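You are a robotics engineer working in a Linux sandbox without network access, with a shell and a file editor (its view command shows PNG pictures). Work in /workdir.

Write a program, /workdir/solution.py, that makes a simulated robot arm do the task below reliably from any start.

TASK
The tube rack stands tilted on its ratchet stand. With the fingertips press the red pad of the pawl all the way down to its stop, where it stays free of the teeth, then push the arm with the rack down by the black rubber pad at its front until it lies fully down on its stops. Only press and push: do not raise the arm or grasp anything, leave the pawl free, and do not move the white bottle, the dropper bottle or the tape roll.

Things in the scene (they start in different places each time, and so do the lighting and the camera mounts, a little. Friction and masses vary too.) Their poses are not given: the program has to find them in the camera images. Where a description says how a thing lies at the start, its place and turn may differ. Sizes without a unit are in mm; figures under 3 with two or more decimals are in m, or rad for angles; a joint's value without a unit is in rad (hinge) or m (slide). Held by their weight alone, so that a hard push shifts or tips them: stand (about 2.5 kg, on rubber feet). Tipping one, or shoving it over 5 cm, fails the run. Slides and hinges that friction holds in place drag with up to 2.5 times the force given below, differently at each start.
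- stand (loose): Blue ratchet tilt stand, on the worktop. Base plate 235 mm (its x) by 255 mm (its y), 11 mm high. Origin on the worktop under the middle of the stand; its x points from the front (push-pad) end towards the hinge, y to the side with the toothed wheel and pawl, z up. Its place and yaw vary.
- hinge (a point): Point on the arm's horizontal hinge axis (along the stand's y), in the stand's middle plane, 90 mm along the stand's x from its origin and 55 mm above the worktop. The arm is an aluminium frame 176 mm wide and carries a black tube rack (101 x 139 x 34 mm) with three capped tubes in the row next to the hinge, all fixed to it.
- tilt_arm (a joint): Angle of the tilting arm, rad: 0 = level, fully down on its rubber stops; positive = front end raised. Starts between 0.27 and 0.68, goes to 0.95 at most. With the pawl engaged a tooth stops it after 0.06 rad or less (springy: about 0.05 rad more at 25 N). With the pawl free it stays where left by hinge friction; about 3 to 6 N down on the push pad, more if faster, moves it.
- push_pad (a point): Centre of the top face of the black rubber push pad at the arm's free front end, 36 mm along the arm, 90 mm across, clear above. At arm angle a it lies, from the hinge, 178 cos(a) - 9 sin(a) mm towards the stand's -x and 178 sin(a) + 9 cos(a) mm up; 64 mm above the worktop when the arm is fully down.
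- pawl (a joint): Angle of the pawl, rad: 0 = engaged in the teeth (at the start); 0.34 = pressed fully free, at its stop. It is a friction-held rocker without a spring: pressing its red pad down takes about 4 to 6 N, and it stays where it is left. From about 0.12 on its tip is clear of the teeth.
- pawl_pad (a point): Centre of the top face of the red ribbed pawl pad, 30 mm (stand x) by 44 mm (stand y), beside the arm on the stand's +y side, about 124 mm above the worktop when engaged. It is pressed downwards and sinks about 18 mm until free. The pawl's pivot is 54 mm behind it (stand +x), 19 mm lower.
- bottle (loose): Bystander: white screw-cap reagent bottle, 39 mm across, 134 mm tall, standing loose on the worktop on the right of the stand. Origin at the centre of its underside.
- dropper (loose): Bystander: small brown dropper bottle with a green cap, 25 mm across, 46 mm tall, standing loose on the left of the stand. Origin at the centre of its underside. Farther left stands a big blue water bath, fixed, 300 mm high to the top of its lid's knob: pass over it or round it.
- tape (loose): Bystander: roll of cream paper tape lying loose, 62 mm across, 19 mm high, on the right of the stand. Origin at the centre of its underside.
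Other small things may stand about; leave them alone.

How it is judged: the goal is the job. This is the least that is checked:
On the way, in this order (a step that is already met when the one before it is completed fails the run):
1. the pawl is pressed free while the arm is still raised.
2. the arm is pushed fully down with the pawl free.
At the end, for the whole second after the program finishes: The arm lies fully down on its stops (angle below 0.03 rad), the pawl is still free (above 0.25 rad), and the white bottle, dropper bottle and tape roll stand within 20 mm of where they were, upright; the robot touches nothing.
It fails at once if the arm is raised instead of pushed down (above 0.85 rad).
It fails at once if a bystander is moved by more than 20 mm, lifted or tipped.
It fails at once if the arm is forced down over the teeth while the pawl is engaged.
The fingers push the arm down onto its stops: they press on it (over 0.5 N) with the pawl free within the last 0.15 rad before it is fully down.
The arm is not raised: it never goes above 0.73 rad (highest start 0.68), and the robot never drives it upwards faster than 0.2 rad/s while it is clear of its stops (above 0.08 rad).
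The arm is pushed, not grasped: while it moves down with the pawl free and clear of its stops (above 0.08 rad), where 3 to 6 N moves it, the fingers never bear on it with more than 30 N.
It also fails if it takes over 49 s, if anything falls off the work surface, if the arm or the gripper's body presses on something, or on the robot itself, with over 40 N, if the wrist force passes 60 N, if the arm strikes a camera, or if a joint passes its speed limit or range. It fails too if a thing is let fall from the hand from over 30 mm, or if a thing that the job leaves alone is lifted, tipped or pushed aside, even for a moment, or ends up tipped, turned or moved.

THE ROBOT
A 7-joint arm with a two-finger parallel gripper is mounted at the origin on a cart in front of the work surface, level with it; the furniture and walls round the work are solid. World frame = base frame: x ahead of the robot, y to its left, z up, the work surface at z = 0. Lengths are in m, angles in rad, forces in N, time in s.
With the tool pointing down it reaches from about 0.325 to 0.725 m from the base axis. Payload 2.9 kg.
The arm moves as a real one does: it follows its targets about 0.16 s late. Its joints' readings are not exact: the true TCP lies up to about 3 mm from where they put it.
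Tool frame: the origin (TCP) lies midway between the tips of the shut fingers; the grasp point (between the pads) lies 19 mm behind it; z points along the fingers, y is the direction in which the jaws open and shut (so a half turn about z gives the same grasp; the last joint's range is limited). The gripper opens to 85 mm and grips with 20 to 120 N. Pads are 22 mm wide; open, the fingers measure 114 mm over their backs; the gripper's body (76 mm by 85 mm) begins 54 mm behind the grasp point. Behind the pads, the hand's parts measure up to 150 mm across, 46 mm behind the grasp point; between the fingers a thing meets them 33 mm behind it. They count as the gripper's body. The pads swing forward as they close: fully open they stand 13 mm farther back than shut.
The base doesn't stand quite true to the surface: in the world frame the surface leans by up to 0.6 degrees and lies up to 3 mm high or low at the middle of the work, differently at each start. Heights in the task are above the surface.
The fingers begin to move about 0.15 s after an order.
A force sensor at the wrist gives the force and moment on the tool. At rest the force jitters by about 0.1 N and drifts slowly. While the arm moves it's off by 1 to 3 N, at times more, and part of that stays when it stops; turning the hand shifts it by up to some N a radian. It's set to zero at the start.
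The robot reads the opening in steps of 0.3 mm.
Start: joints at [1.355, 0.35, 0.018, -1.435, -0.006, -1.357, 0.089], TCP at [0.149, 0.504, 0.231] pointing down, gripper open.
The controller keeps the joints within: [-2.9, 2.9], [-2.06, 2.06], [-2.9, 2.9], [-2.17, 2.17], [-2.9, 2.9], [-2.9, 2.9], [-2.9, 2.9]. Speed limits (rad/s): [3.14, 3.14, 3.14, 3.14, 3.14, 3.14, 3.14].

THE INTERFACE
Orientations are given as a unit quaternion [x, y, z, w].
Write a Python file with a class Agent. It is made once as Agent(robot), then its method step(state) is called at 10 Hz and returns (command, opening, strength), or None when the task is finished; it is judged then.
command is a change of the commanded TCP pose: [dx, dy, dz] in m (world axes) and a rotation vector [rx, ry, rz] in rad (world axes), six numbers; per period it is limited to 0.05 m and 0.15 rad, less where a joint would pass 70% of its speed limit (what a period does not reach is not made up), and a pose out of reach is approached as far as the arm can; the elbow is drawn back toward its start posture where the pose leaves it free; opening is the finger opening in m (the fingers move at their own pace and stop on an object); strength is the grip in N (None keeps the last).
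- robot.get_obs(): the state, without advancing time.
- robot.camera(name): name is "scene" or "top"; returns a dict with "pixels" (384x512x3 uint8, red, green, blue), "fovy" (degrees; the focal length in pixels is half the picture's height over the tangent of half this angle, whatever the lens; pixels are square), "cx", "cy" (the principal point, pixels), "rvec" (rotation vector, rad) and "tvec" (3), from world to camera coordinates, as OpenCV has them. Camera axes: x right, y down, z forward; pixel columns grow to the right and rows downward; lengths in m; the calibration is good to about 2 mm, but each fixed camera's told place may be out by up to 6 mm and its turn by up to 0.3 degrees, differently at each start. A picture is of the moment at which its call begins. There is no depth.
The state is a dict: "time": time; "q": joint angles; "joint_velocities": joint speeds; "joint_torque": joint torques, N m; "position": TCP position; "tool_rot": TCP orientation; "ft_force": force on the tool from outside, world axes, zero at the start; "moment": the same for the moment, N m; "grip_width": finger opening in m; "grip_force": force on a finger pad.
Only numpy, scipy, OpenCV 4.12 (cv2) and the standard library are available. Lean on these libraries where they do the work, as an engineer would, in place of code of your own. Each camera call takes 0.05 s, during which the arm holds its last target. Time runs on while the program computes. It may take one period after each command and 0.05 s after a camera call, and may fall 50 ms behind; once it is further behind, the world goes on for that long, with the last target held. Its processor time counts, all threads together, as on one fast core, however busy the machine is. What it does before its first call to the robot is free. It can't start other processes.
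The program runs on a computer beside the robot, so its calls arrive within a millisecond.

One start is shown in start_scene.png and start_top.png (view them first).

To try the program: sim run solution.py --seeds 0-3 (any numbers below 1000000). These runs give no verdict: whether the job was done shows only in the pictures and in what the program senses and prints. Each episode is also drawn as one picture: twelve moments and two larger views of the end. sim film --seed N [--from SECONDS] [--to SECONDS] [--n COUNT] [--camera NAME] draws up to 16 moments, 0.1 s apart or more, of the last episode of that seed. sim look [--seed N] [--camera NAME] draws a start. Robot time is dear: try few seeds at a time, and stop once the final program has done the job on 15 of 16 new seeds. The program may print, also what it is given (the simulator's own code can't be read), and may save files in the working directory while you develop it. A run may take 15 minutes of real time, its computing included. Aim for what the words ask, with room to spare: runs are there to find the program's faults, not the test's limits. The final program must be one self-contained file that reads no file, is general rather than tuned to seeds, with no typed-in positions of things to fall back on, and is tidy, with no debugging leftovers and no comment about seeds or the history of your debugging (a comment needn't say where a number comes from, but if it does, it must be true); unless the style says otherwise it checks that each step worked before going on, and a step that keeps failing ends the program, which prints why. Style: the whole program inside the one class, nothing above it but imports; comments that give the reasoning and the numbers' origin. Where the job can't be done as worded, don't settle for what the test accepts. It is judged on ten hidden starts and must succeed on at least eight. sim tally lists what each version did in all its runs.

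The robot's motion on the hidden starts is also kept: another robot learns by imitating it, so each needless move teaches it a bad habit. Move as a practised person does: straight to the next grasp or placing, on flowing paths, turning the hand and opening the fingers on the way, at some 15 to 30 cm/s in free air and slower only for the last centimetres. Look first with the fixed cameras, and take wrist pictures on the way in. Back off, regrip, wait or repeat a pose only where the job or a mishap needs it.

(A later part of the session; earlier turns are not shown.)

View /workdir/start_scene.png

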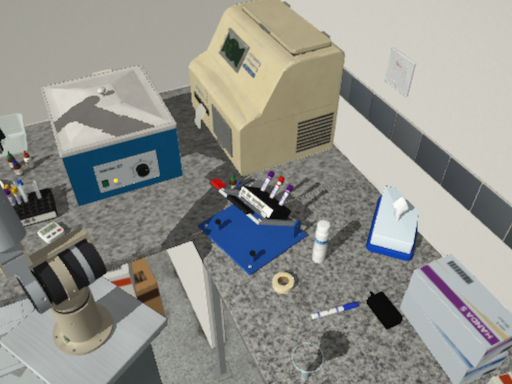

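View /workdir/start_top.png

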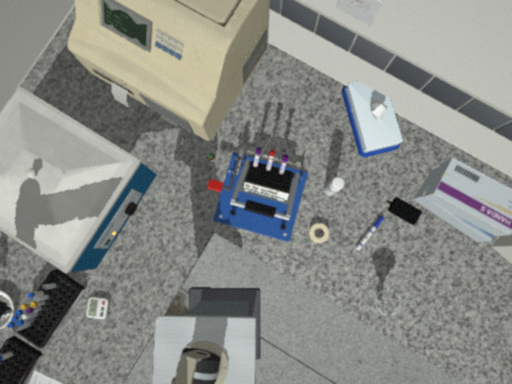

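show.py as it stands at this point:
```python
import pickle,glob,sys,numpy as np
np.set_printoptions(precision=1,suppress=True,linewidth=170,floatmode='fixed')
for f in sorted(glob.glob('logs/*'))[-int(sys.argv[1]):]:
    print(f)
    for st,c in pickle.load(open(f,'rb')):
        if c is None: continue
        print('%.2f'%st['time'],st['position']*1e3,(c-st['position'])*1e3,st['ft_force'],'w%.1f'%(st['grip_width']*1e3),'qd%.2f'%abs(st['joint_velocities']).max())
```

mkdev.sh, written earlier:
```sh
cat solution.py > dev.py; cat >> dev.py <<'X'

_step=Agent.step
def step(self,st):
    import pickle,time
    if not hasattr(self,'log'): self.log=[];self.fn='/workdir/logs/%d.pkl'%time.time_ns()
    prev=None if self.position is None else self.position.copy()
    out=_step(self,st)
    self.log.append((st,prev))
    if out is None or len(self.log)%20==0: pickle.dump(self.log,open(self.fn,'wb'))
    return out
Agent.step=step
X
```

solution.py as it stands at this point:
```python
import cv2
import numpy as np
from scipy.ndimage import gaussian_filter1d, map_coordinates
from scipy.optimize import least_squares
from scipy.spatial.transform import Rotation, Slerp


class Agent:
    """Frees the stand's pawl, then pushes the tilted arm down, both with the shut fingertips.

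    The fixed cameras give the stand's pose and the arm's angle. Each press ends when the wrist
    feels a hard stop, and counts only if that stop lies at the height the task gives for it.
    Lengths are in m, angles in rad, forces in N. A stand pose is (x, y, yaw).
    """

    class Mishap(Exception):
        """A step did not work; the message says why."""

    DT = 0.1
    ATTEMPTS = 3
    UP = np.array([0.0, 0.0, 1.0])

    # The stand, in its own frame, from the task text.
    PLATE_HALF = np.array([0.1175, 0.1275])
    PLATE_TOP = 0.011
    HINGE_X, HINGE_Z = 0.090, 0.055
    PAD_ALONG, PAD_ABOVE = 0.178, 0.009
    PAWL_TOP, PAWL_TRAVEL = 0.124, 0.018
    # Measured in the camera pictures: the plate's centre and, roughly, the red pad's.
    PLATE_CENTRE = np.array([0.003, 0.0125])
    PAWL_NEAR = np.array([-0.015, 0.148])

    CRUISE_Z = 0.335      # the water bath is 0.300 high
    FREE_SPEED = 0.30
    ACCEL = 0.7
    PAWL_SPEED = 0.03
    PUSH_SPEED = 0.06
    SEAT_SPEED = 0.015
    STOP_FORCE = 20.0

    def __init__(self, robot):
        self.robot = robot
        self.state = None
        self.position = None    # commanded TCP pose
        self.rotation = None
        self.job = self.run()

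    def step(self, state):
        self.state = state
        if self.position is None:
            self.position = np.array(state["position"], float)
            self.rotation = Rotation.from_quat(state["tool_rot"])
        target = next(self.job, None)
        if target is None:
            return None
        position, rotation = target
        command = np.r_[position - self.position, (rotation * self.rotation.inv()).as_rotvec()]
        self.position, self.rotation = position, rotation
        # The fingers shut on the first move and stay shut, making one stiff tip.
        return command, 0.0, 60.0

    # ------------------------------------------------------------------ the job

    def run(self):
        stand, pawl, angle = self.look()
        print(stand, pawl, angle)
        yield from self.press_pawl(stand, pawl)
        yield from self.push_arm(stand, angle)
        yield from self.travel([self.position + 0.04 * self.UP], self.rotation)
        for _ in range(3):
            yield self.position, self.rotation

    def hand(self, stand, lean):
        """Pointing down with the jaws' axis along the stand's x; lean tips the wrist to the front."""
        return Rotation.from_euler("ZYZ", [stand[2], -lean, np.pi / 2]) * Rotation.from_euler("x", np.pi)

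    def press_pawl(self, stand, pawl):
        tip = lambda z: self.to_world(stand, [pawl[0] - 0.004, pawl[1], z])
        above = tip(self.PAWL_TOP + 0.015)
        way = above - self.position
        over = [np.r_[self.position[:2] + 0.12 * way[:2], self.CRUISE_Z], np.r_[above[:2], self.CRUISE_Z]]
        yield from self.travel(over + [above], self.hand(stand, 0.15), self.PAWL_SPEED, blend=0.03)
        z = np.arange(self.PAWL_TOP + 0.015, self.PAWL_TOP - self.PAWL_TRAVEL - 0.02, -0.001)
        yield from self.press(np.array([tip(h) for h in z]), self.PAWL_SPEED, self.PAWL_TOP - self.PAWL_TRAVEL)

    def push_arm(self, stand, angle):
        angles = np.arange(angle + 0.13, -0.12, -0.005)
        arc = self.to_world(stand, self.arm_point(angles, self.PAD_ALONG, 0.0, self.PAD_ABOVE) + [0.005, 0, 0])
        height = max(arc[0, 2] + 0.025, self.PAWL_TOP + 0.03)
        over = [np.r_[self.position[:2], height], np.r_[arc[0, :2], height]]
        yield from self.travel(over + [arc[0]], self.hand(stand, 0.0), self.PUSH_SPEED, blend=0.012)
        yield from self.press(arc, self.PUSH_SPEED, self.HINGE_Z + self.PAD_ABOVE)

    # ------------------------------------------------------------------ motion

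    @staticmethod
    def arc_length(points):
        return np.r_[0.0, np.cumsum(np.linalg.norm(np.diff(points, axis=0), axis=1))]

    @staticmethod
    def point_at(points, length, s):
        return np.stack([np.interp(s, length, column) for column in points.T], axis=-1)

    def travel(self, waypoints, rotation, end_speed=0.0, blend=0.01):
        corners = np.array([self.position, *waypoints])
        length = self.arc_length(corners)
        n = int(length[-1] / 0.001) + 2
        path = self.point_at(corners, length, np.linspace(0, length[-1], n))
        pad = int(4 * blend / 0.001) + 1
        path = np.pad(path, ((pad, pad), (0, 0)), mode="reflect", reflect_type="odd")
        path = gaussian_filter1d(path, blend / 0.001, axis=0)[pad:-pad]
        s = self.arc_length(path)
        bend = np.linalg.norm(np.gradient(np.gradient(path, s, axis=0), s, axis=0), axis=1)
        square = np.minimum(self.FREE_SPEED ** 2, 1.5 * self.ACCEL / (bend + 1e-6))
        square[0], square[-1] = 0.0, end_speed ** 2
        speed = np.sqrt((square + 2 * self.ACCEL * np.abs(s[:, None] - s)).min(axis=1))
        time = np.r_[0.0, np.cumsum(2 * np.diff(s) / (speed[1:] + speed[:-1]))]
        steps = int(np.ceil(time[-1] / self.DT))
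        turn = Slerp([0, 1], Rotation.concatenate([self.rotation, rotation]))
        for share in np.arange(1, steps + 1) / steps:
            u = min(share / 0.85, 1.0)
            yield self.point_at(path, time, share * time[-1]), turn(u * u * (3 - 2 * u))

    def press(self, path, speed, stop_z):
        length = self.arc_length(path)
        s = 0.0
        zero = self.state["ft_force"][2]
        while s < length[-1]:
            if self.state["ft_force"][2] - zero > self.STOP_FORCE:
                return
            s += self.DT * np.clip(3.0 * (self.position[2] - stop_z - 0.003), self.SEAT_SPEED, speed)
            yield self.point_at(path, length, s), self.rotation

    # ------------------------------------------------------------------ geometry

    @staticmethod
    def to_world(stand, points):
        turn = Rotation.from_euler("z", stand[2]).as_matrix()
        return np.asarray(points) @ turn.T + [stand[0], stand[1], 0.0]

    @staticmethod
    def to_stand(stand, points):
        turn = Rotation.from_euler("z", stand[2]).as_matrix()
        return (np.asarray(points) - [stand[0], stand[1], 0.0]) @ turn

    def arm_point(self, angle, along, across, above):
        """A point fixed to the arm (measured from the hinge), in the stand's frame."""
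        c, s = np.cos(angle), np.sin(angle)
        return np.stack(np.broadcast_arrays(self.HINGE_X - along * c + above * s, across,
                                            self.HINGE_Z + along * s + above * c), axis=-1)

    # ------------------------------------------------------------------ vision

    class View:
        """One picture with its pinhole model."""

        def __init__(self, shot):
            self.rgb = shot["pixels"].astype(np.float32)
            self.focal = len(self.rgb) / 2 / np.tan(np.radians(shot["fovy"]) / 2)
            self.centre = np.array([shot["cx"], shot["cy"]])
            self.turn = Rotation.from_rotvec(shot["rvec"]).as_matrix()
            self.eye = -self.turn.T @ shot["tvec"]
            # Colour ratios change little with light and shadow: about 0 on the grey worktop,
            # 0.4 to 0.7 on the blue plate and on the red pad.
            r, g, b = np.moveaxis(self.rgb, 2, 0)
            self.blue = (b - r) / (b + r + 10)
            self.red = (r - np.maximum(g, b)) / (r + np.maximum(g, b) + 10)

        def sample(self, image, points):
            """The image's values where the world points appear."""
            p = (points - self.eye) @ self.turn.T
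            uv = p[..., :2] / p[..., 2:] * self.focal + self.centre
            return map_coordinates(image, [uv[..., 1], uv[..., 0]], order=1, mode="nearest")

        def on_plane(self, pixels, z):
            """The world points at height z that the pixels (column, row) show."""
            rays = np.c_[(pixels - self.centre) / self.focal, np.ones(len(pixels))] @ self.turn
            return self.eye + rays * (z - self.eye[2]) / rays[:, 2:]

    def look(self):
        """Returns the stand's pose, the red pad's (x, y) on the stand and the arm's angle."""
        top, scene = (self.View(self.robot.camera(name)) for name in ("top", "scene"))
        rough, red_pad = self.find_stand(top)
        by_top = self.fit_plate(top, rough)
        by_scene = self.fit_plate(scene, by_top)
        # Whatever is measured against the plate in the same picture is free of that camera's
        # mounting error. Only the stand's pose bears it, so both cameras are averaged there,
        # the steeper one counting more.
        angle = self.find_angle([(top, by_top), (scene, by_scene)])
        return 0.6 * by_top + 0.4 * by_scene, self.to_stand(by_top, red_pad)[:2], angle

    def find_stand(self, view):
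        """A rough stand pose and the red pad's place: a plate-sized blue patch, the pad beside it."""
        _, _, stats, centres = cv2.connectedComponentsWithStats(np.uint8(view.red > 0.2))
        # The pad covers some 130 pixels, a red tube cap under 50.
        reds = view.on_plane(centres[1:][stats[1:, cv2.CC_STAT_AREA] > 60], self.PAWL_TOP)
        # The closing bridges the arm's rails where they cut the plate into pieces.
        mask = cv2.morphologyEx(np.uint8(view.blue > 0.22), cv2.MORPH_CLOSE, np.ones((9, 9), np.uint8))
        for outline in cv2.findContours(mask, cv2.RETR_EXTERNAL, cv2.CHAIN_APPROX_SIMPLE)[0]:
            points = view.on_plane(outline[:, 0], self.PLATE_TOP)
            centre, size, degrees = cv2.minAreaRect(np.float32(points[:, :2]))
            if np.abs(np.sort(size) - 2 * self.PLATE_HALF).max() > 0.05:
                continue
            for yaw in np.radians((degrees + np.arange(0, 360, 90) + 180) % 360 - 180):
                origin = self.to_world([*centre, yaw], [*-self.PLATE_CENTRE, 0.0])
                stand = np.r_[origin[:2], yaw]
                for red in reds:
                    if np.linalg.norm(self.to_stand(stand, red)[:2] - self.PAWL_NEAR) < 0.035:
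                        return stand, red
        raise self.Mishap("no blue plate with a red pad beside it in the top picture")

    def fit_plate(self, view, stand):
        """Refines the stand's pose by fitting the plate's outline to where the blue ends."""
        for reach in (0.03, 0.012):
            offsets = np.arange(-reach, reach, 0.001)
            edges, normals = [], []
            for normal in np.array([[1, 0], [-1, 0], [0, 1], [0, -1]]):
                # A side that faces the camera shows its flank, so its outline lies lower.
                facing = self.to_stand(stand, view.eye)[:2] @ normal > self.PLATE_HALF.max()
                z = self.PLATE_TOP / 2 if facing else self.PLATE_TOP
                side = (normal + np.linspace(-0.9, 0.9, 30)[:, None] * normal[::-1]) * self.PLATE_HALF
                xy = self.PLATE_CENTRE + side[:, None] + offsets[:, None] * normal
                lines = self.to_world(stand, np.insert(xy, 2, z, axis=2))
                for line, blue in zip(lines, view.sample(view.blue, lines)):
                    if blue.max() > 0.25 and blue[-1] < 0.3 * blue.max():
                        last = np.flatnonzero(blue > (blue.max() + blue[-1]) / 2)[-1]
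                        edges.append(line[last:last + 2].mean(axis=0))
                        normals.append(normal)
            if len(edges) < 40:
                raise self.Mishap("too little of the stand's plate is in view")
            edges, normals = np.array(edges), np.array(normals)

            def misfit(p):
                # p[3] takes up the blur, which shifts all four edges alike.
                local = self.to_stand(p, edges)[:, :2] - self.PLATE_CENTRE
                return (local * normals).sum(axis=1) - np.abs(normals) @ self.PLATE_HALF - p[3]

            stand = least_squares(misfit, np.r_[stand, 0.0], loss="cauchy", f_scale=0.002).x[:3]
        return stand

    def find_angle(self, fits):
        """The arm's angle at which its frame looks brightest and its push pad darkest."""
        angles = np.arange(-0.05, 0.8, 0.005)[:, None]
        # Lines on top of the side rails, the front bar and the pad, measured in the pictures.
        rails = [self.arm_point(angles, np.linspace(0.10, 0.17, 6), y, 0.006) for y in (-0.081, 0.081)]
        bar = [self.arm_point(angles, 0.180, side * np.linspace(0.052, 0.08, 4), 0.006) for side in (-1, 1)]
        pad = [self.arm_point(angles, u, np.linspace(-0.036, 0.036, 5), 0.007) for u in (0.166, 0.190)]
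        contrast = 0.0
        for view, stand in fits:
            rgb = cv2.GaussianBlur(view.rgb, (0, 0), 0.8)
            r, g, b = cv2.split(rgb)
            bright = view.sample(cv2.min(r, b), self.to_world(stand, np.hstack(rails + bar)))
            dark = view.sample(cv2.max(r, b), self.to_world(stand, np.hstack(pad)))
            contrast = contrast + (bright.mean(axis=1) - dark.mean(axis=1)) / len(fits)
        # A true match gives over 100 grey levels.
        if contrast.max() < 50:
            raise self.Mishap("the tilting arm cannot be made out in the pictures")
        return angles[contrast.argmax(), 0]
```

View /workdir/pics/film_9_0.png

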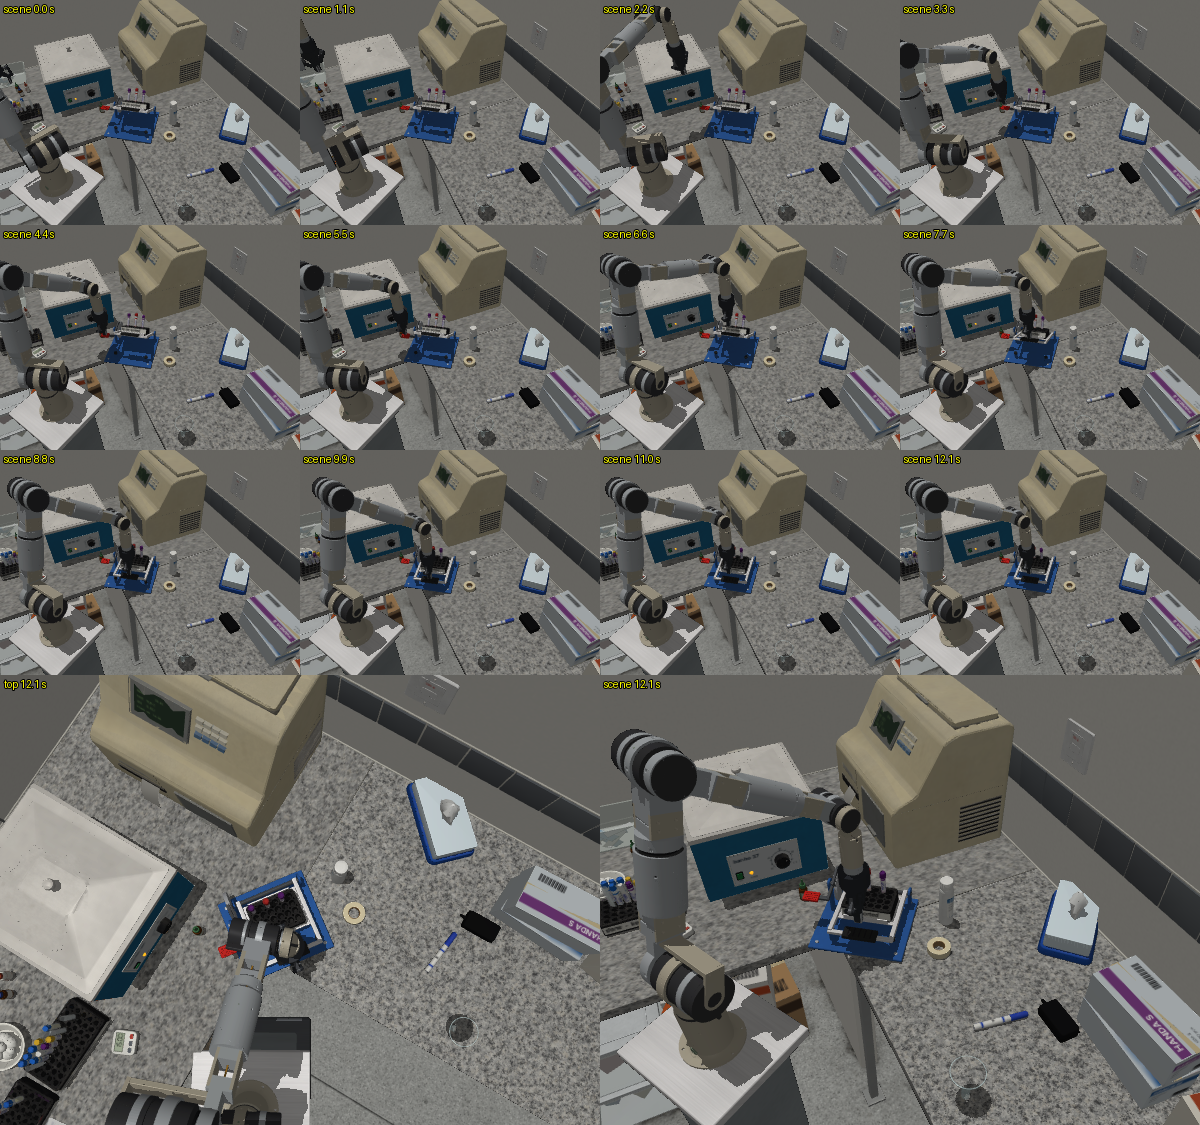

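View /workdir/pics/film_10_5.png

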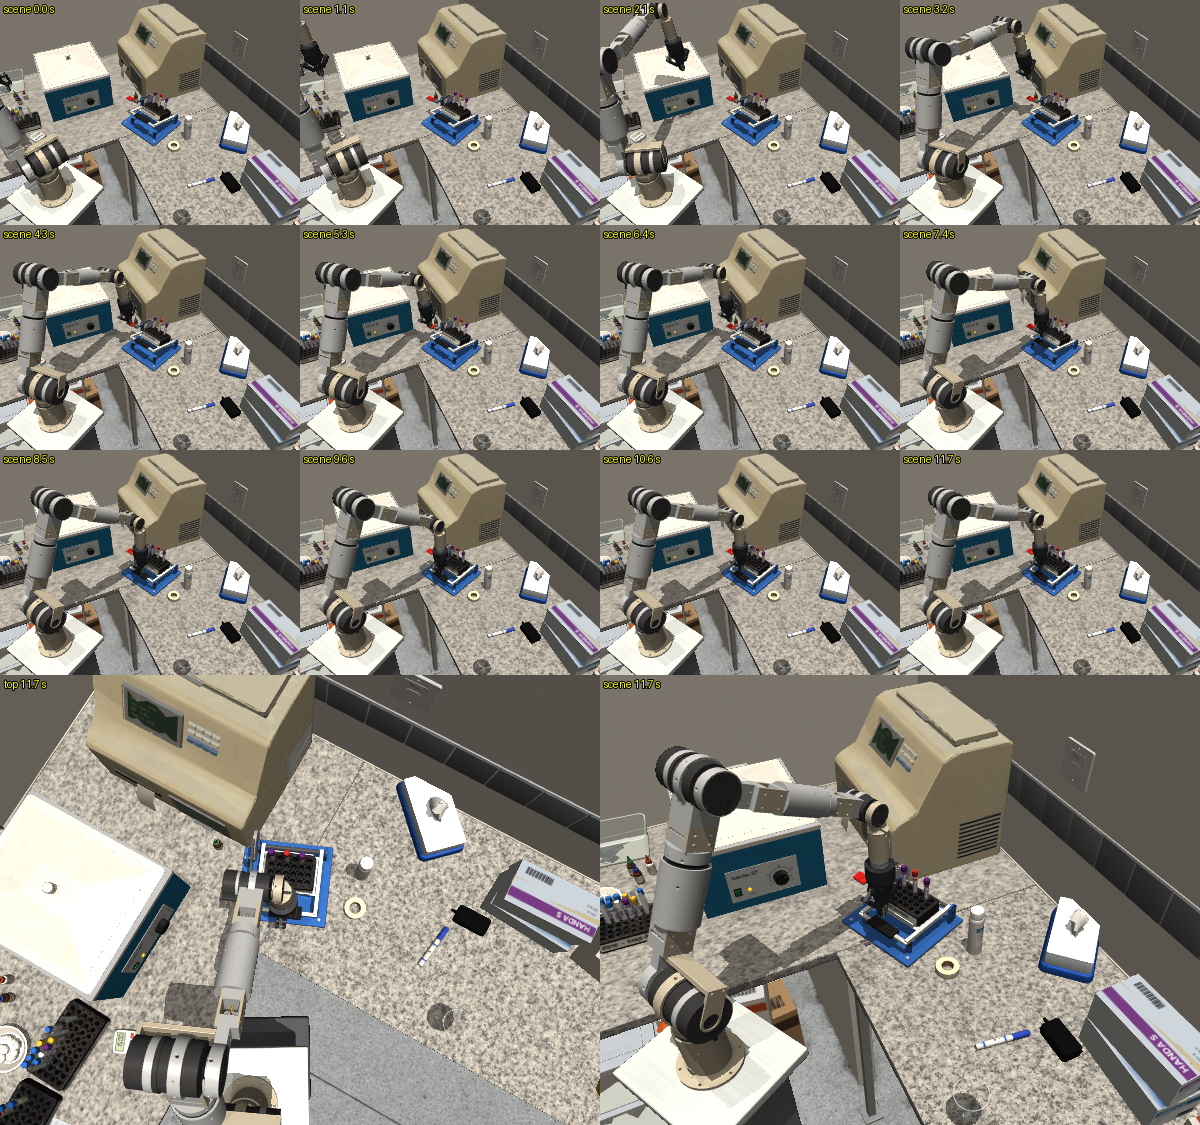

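```bash
cd /workdir; python3 - <<'E'
s=open('solution.py').read()
tail=s[s.index('    # ------------------------------------------------------------------ geometry'):]
head='''import cv2
import numpy as np
from scipy.ndimage import gaussian_filter1d, map_coordinates
from scipy.optimize import least_squares
from scipy.spatial.transform import Rotation, Slerp


class Agent:
    """Frees the stand's pawl, then pushes the tilted arm down, both with the shut fingertips.

    The fixed cameras give the stand's pose and the arm's angle. Each press follows its pad's arc
    until the wrist feels a hard stop, and counts only if that stop lies at the height the task
    gives for it. Lengths are in m, angles in rad, forces in N. A stand pose is (x, y, yaw).
    """

    class Mishap(Exception):
        """A step did not work; the message says why."""

    DT = 0.1
    ATTEMPTS = 3    # an attempt takes about 10 s and the way back 3 s, so three fit into 49 s

    # The stand, in its own frame, from the task text.
    PLATE_HALF = np.array([0.1175, 0.1275])
    PLATE_TOP = 0.011
    HINGE_X, HINGE_Z = 0.090, 0.055
    PAD_ALONG, PAD_ABOVE = 0.178, 0.009         # push pad from the hinge
    PAWL_ALONG, PAWL_ABOVE = 0.054, 0.019       # red pad from the pawl's pivot
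    PAWL_TOP, PAWL_FREE = 0.124, 0.34           # its height when engaged; the angle at its stop
    # Also in the stand's frame, measured in camera pictures: the plate's centre, and roughly the
    # red pad's, which serves only to tell the stand's four sides apart.
    PLATE_CENTRE = np.array([0.003, 0.0125])
    PAWL_NEAR = np.array([-0.015, 0.148])

    CRUISE_Z = 0.335        # clears the 0.300 high water bath
    FREE_SPEED = 0.30
    ACCEL = 0.7
    PAWL_SPEED = 0.04       # the whole stroke is only 19 mm
    PUSH_SPEED = 0.08
    SEAT_SPEED = 0.015      # on a stop the force then grows by about 10 N a period (measured)

    TOUCH_FORCE = 2.5       # over the sensor's error in slow motion
    SEAT_FORCE = 6.0        # a rise by this much over the steady drag is a stop
    BLOCK_FORCE = 25.0      # over the worst drag (2.5 x 6 N), under the 30 N allowed on the arm
    HEIGHT_DOUBT = 0.010    # TCP 3 mm, worktop 3 mm and its lean, aiming error on a sloping pad

    def __init__(self, robot):
        self.robot = robot
        self.state = None
        self.position = None    # the commanded TCP pose
        self.rotation = None
        self.job = self.run()   # yields one target pose a period

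    def step(self, state):
        self.state = state
        if self.position is None:
            self.position = np.array(state["position"], float)
            self.rotation = Rotation.from_quat(state["tool_rot"])
        target = next(self.job, None)
        if target is None:
            return None
        position, rotation = target
        move = position - self.position
        # Kept within the controller's 0.05 m a period, so that our record of its target holds.
        move *= 0.045 / max(np.linalg.norm(move), 0.045)
        turn = (rotation * self.rotation.inv()).as_rotvec()
        self.position, self.rotation = self.position + move, rotation
        # The fingers shut during the first move and stay shut, making one stiff tip.
        return np.r_[move, turn], 0.0, 60.0

    # ------------------------------------------------------------------ the job

    def run(self):
        start, start_rotation = self.position, self.rotation
        for attempt in range(1, self.ATTEMPTS + 1):
            try:
                if np.linalg.norm(self.position - start) > 0.01:
                    # From the start pose the robot hides nothing from the cameras.
                    yield from self.travel(self.over_bath(start, self.position)[::-1] + [start],
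                                           start_rotation, blend=0.03)
                stand, pawl, angle = self.look()
                yield from self.press_pawl(stand, pawl)
                yield from self.push_arm(stand, angle)
            except self.Mishap as mishap:
                print(f"Attempt {attempt} failed: {mishap}.")
                # Take the load off whatever the hand may be bearing on.
                yield np.array(self.state["position"]), self.rotation
            else:
                yield from self.lift_off()
                print("Done: the pawl is free and the arm lies on its stops.")
                return
        if np.linalg.norm(self.position - start) > 0.01:
            yield from self.lift_off()
        print("Giving up: the job is not done, for the reasons above.")

    def press_pawl(self, stand, pawl):
        # The red pad's arc, carried on past the stop. The aim is 2 mm ahead of the pad's centre:
        # as the pad tips forward, it is the fingertips' rear edge that bears on it.
        def tip(turn):
            c, s = np.cos(turn), np.sin(turn)
            x = pawl[0] - 0.002 + self.PAWL_ALONG * (1 - c) - self.PAWL_ABOVE * s
            z = self.PAWL_TOP - self.PAWL_ABOVE * (1 - c) - self.PAWL_ALONG * s
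            return self.to_world(stand, [x, pawl[1], z])

        stop = tip(self.PAWL_FREE)
        above = tip(0.0) + [0, 0, 0.015]
        path = [above, *map(tip, np.linspace(0, self.PAWL_FREE, 10)), stop - [0, 0, 0.02]]
        # Leaning by about half the pad's turn keeps the tip near square to it all the way, and
        # draws the knuckles away from what stands behind the stand.
        yield from self.travel(self.over_bath(self.position, above) + [above], self.hand(stand, 0.15),
                               self.PAWL_SPEED, blend=0.03)
        yield from self.press("pawl", np.array(path), self.PAWL_SPEED, stop[2])

    def push_arm(self, stand, angle):
        # The push pad's arc, from 20 mm short of the pad to 20 mm past the stops, so that an error
        # in the angle only changes when the fingers meet it. The pad slopes up to the front, so the
        # fingertips' front edge bears on it: the TCP runs 5 mm behind the pad's centre.
        angles = np.arange(angle + 0.11, -0.115, -0.005)
        centres = self.arm_point(angles, self.PAD_ALONG, 0.0, self.PAD_ABOVE)
        arc = self.to_world(stand, centres + [0.005, 0, 0])
        # Straight up off the pawl, then across above both its lever and the arm's side rail.
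        height = max(arc[0, 2] + 0.018, self.PAWL_TOP + 0.025)
        before = self.to_world(stand, centres[0] + [0.010, 0.008, 0])
        over = [np.r_[self.position[:2], height], np.r_[before[:2], height]]
        yield from self.travel(over + [arc[0]], self.hand(stand, 0.0), self.PUSH_SPEED, blend=0.012)
        yield from self.press("arm", arc, self.PUSH_SPEED, self.HINGE_Z + self.PAD_ABOVE)

    def lift_off(self):
        yield from self.travel([self.position + [0, 0, 0.05]], self.rotation, guarded=False)

    def over_bath(self, start, goal):
        """Two corners between the start pose and the stand: a steep climb, an upright descent."""
        climb = start + 0.12 * (goal - start)
        return [np.r_[climb[:2], self.CRUISE_Z], np.r_[goal[:2], self.CRUISE_Z]]

    @staticmethod
    def hand(stand, lean):
        """The tool pointing down, its wrist leaning by `lean` towards the stand's front.

        The jaws' axis runs along the stand's x: that puts the tip's narrow side along the pads'
        short side, and keeps the wide knuckles off the raised arm while the pawl is pressed.
        """
        return Rotation.from_euler("ZYZ", [stand[2], -lean, np.pi / 2]) * Rotation.from_euler("x", np.pi)

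    # ------------------------------------------------------------------ motion

    @staticmethod
    def arc_length(points):
        return np.r_[0.0, np.cumsum(np.linalg.norm(np.diff(points, axis=0), axis=1))]

    @staticmethod
    def point_at(points, marks, mark):
        """Interpolates along points that are marked with rising lengths or times."""
        return np.stack([np.interp(mark, marks, column) for column in points.T], axis=-1)

    def travel(self, waypoints, rotation, end_speed=0.0, blend=0.01, guarded=True):
        """One flowing move in free air, corners rounded over `blend`, turning the hand on the way."""
        spacing = 0.002
        corners = np.array([self.position, *waypoints])
        length = self.arc_length(corners)
        path = self.point_at(corners, length, np.linspace(0, length[-1], int(length[-1] / spacing) + 3))
        # Mirroring the path through its end points keeps them in place under the smoothing.
        margin = int(4 * blend / spacing) + 1
        path = np.pad(path, ((margin, margin), (0, 0)), mode="reflect", reflect_type="odd")
        path = gaussian_filter1d(path, blend / spacing, axis=0)[margin:-margin]

        # The fastest speeds that keep the acceleration bounded, in bends and along the path.
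        s = self.arc_length(path)
        bend = np.linalg.norm(np.gradient(np.gradient(path, s, axis=0), s, axis=0), axis=1)
        squared = np.minimum(self.FREE_SPEED ** 2, 1.5 * self.ACCEL / (bend + 1e-6))
        squared[0], squared[-1] = 0.0, end_speed ** 2
        speed = np.sqrt((squared + 2 * self.ACCEL * np.abs(s[:, None] - s)).min(axis=1))
        time = np.r_[0.0, np.cumsum(2 * np.diff(s) / (speed[1:] + speed[:-1]))]

        steps = int(np.ceil(time[-1] / self.DT))
        turn = Slerp([0, 1], Rotation.concatenate([self.rotation, rotation]))
        for k in range(1, steps + 1):
            # The robot's lag leaves the load of a press on the hand for the first three periods.
            if guarded and k > 4 and np.linalg.norm(self.state["ft_force"]) > self.BLOCK_FORCE:
                raise self.Mishap("the hand met something in free air")
            u = min(k / steps / 0.85, 1.0)      # the turn is over before the last centimetres
            yield self.point_at(path, time, time[-1] * k / steps), turn(u * u * (3 - 2 * u))

    def press(self, name, path, speed, stop_z):
        """Follows the path down until the wrist feels the stop that belongs at height stop_z."""
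        length = self.arc_length(path)
        zero = self.state["ft_force"][2]
        drags = []
        s = 0.0
        while s < length[-1]:
            load = self.state["ft_force"][2] - zero
            gap = self.state["position"][2] - stop_z
            # The drag differs from start to start, so the stop is told by a rise above it.
            limit = self.BLOCK_FORCE
            if len(drags) >= 4:
                limit = min(limit, np.median(drags[-8:]) + self.SEAT_FORCE)
            if abs(gap) < self.HEIGHT_DOUBT and load > limit:
                return
            if load > self.BLOCK_FORCE:
                raise self.Mishap(f"the {name} is blocked {1000 * gap:+.0f} mm from its stop")
            if load > self.TOUCH_FORCE:
                drags.append(load)
            # Slow down towards the stop; the target runs some 5 mm ahead of the hand there.
            s += self.DT * np.clip(4.0 * (self.position[2] - stop_z), self.SEAT_SPEED, speed)
            yield self.point_at(path, length, s), self.rotation
        raise self.Mishap(f"no stop was felt under the {name}'s pad")

'''
tail=tail.replace("            rgb = cv2.GaussianBlur(view.rgb, (0, 0), 0.8)\n            r, g, b = cv2.split(rgb)\n","            r, _, b = cv2.split(cv2.GaussianBlur(view.rgb, (0, 0), 0.8))\n")
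tail=tail.replace("        # A true match gives over 100 grey levels.","        # A true match gives some 100 grey levels or more.")
open('solution.py','w').write(head+tail)
E
cat > summ.py <<'E'
import pickle,glob,sys,numpy as np
for f in sorted(glob.glob('logs/*'))[-int(sys.argv[1]):]:
    L=pickle.load(open(f,'rb'));P=np.array([s['position'] for s,_ in L]);F=np.array([s['ft_force'] for s,_ in L]);Q=np.array([s['q'] for s,_ in L])
    on=np.r_[0,np.linalg.norm(F,axis=1)>3.0,0].astype(int);e=np.flatnonzero(np.diff(on)).reshape(-1,2)
    print('T%.1f qmax%s'%(L[-1][0]['time'],np.round(abs(Q).max(0)[[3,5,6]],2)),' | '.join('t%.1f z%.0f>%.1f drag%.1f lat%.1f peak%.0f'%(L[a][0]['time'],P[a,2]*1e3,P[a:b,2].min()*1e3,np.median(F[a:b,2]),np.median(np.linalg.norm(F[a:b,:2],axis=1)),np.linalg.norm(F[a:b],axis=1).max()) for a,b in e))
E
sh mkdev.sh; sim run dev.py --seeds 4; sim run dev.py --seeds 6;  python3 summ.py 2; python3 show.py 1 | tail -75
```

```text
seed 4: ran (10.9 s)
  peaks (forces smoothed over 0.04 s; joint_speed as a share of its limit): {'wrist_N': 21.78, 'joint_speed': 0.22}
  printed:
    Done: the pawl is free and the arm lies on its stops.
seed 4 drawn, picture: /workdir/pics/film_11_4.png
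1 run
seed 6: ran (10.2 s)
  peaks (forces smoothed over 0.04 s; joint_speed as a share of its limit): {'wrist_N': 26.55, 'joint_speed': 0.23}
  printed:
    Done: the pawl is free and the arm lies on its stops.
seed 6 drawn, picture: /workdir/pics/film_12_6.png
1 run
T9.6 qmax[1.67 1.58 1.44] t4.2 z127>103.7 drag5.0 lat3.0 peak17 | t7.2 z143>65.2 drag5.9 lat3.1 peak22
T8.9 qmax[1.94 1.56 1.42] t3.8 z127>105.9 drag9.7 lat3.6 peak22 | t6.5 z172>65.9 drag6.0 lat1.5 peak27
1.50 [314.1 312.0 339.8] [ 24.8 -34.3  -4.8] [-1.3 -0.7  0.1] w0.0 qd0.66
1.60 [333.4 289.5 339.8] [ 24.8 -34.4  -4.8] [-1.0 -0.8  0.8] w0.0 qd0.66
1.70 [352.7 267.0 339.8] [ 24.8 -34.5  -4.8] [-0.6  0.2 -0.2] w0.0 qd0.68
1.80 [371.4 243.8 340.6] [ 25.4 -33.9  -5.6] [0.3 0.6 0.0] w0.0 qd0.69
1.90 [389.4 219.5 339.6] [ 26.8 -32.1  -4.6] [-0.6  0.1 -0.6] w0.0 qd0.70
2.00 [408.9 195.9 339.8] [ 26.6 -31.2  -4.8] [ 0.4 -0.1 -0.3] w0.0 qd0.70
2.10 [428.0 173.3 339.9] [ 26.7 -31.1  -4.9] [-0.5  0.5 -0.0] w0.0 qd0.70
2.20 [447.1 150.9 340.0] [ 27.0 -31.4  -5.1] [-0.4  0.2 -1.2] w0.0 qd0.69
2.30 [466.1 128.6 339.9] [ 26.5 -30.8  -6.1] [-0.0  0.8  0.4] w0.0 qd0.67
2.40 [484.3 106.9 338.9] [ 22.4 -25.5 -10.2] [ 0.2  0.5 -0.9] w0.0 qd0.59
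2.50 [500.1  86.0 334.9] [ 14.8 -14.1 -17.6] [ 1.0 -1.0  1.1] w0.0 qd0.53
2.60 [512.4  69.2 328.0] [  6.2  -1.9 -31.1] [ 1.0 -1.6  1.9] w0.0 qd0.38
2.70 [520.3  62.7 313.4] [ -0.7   3.5 -44.4] [0.1 0.5 0.8] w0.0 qd0.53
2.80 [524.1  58.8 290.4] [ -4.4   7.4 -51.1] [-0.1 -0.8  0.7] w0.0 qd0.66
2.90 [526.0  57.7 263.1] [ -6.3   8.4 -53.6] [-0.5 -0.3 -0.5] w0.0 qd0.71
3.00 [527.0  57.6 234.4] [ -7.2   8.5 -52.6] [-0.3 -0.2 -0.4] w0.0 qd0.71
3.10 [527.3  57.7 206.6] [ -7.6   8.4 -46.0] [ 0.2  0.8 -0.1] w0.0 qd0.63
3.20 [527.4  57.8 183.2] [ -7.7   8.4 -36.8] [0.4 0.8 0.3] w0.0 qd0.50
3.30 [527.3  57.8 165.7] [ -7.6   8.4 -26.7] [-0.2 -0.3 -0.6] w0.0 qd0.35
3.40 [527.3  58.1 153.9] [ -7.6   8.0 -18.9] [-0.1  0.0  0.3] w0.0 qd0.25
3.50 [526.3  60.1 144.3] [ -6.6   6.0 -13.3] [ 0.3  0.1 -0.1] w0.0 qd0.16
3.60 [525.4  62.0 137.2] [ -5.7   4.2 -10.2] [-0.0 -0.1  0.1] w0.0 qd0.13
3.70 [524.7  63.7 131.4] [-5.3  2.5 -8.4] [-0.4  0.1 -0.1] w0.0 qd0.11
3.80 [524.0  65.1 126.6] [-5.6  1.4 -7.4] [-0.9 -1.0  6.5] w-0.0 qd0.09
3.90 [523.3  65.3 123.6] [-5.8  1.4 -8.3] [-3.6 -0.3 10.3] w0.0 qd0.10
4.00 [522.3  65.5 119.6] [-5.4  1.3 -8.3] [-3.9 -0.4 10.2] w0.0 qd0.10
4.10 [521.7  65.7 115.8] [-5.0  1.2 -7.0] [-3.6 -0.9  9.7] w0.0 qd0.09
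4.20 [521.2  65.8 112.7] [-4.6  1.1 -5.4] [-3.1 -0.6  9.3] w0.0 qd0.07
4.30 [521.0  65.8 110.4] [-4.4  1.1 -4.7] [-3.4 -0.6  9.3] w0.0 qd0.05
4.40 [520.9  65.8 108.7] [-4.4  1.1 -4.4] [-3.2 -0.5  9.0] w0.0 qd0.04
4.50 [520.9  65.8 107.1] [-4.3  1.1 -4.4] [-3.4 -1.1  9.3] w0.0 qd0.04
4.60 [521.0  65.8 106.2] [-4.4  1.1 -4.9] [-5.9 -1.0 15.6] w0.0 qd0.03
4.70 [521.1  65.9 105.9] [-4.5  1.1 -1.6] [-8.3 -1.2 20.6] w0.0 qd0.04
4.80 [521.0  65.8 105.9] [-4.4  1.1  7.6] [-5.9 -0.4 21.2] w0.0 qd0.07
4.90 [519.0  66.6 106.8] [-2.4  0.3 21.9] [ 1.4 -0.3 -1.4] w0.0 qd0.47
5.00 [516.8  66.2 116.5] [-0.3  0.7 33.7] [ 0.2  0.2 -0.6] w0.0 qd0.51
5.10 [517.5  66.5 134.0] [-1.0  0.4 39.3] [ 0.8 -0.8 -0.7] w0.0 qd0.65
5.20 [518.3  67.0 154.5] [-2.0 -0.9 35.9] [-0.4 -0.2 -0.1] w0.0 qd0.67
5.30 [518.5  67.2 172.8] [-3.5 -6.1 27.5] [ 0.1  0.9 -0.1] w0.0 qd0.58
5.40 [517.6  63.2 185.8] [ -5.8 -14.1  17.8] [0.6 0.2 0.5] w0.0 qd0.43
5.50 [515.1  54.2 192.9] [ -8.3 -23.6  11.1] [0.6 0.5 1.2] w0.0 qd0.33
5.60 [511.2  39.3 196.1] [-10.9 -33.1   7.9] [0.1 0.2 0.8] w0.0 qd0.42
5.70 [507.2  20.5 198.0] [-14.2 -41.3   6.0] [-0.5  1.3  0.4] w0.0 qd0.52
5.80 [503.4  -4.0 200.5] [-16.7 -40.3   3.5] [-0.6 -0.1  0.7] w0.0 qd0.54
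5.90 [497.5 -28.5 200.6] [-15.8 -33.2   1.6] [0.2 0.3 0.1] w0.0 qd0.48
6.00 [490.7 -51.9 199.2] [-14.0 -20.1  -4.5] [ 0.1 -0.4  0.1] w0.0 qd0.36
6.10 [484.2 -67.1 194.5] [-11.2  -9.5  -8.5] [-0.9 -1.4  0.9] w0.0 qd0.25
6.20 [480.0 -72.0 188.0] [-12.6  -3.1  -7.6] [-0.3  0.3  0.3] w0.0 qd0.24
6.30 [474.6 -75.1 182.5] [-12.5   1.3  -7.9] [-0.1 -0.2  0.2] w0.0 qd0.25
6.40 [469.3 -75.1 177.3] [-12.3   2.6  -8.7] [-0.5  0.2  0.0] w0.0 qd0.25
6.50 [464.7 -75.1 172.0] [-12.5   3.9  -9.7] [0.5 1.4 6.1] w-0.0 qd0.29
6.60 [460.6 -73.9 167.2] [-12.9   3.9 -11.4] [ 0.3 -0.9  6.4] w-0.0 qd0.24
6.70 [455.8 -72.7 160.9] [-12.3   3.7 -11.8] [0.1 0.1 6.3] w-0.0 qd0.24
6.80 [451.1 -71.5 154.1] [-11.5   3.5 -11.9] [0.3 0.1 6.8] w-0.0 qd0.23
6.90 [446.8 -70.4 147.3] [-10.8   3.3 -12.1] [-0.1 -0.7  6.2] w-0.0 qd0.22
7.00 [442.7 -69.3 140.3] [-10.1   3.2 -12.3] [-0.5 -0.2  6.1] w-0.0 qd0.21
7.10 [439.1 -68.4 133.3] [ -9.5   3.1 -12.8] [-0.4  0.1  5.8] w-0.0 qd0.21
7.20 [436.2 -67.6 126.8] [ -9.2   3.0 -13.8] [ 0.2 -0.2  5.2] w-0.0 qd0.21
7.30 [433.6 -67.0 120.7] [ -9.1   2.9 -15.3] [-0.1  0.3  6.2] w-0.0 qd0.21
7.40 [431.1 -66.4 113.7] [ -8.6   2.8 -16.0] [-0.3  0.5  6.0] w-0.0 qd0.21
7.50 [428.7 -65.7 106.1] [ -7.9   2.6 -16.2] [-1.2 -0.2  5.2] w0.0 qd0.21
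7.60 [426.6 -65.2  98.3] [ -7.1   2.4 -16.3] [-1.9  0.1  5.3] w0.0 qd0.21
7.70 [424.9 -64.8  90.5] [ -6.3   2.3 -15.6] [-1.9  0.8  5.8] w0.0 qd0.20
7.80 [423.7 -64.4  83.3] [ -5.5   2.0 -12.8] [-2.5 -0.2  5.2] w0.0 qd0.17
7.90 [422.8 -64.2  76.9] [-4.8  1.9 -8.9] [-2.7 -0.1  5.1] w0.0 qd0.13
8.00 [422.3 -64.1  72.1] [-4.4  1.8 -5.7] [-2.5 -0.1  4.3] w0.0 qd0.09
8.10 [422.0 -64.0  68.9] [-4.2  1.7 -4.0] [-3.1  0.0  4.4] w0.0 qd0.06
8.20 [421.8 -64.0  66.5] [-4.1  1.7 -3.1] [-2.9  0.3  4.3] w0.0 qd0.05
8.30 [421.9 -64.0  66.0] [-4.3  1.7 -4.2] [-7.1  1.0 20.3] w0.0 qd0.01
8.40 [421.9 -64.0  65.9] [-4.3  1.7 -1.2] [-8.1  1.6 25.8] w0.0 qd0.01
8.50 [421.9 -64.0  66.0] [-4.3  1.7  7.0] [-7.9  1.2 24.9] w0.0 qd0.01
8.60 [421.1 -64.2  67.1] [-3.5  1.9 19.8] [-0.6 -0.1 -0.4] w0.0 qd0.24
8.70 [418.1 -64.7  76.5] [-0.5  2.4 24.2] [-0.5 -0.7  0.5] w0.0 qd0.31
8.80 [419.7 -63.8  89.4] [-2.1  1.5 19.6] [ 0.2 -0.1 -0.1] w0.0 qd0.30
8.90 [420.5 -63.3 100.1] [-2.9  1.0 11.8] [-0.1 -0.2  0.5] w0.0 qd0.21
```

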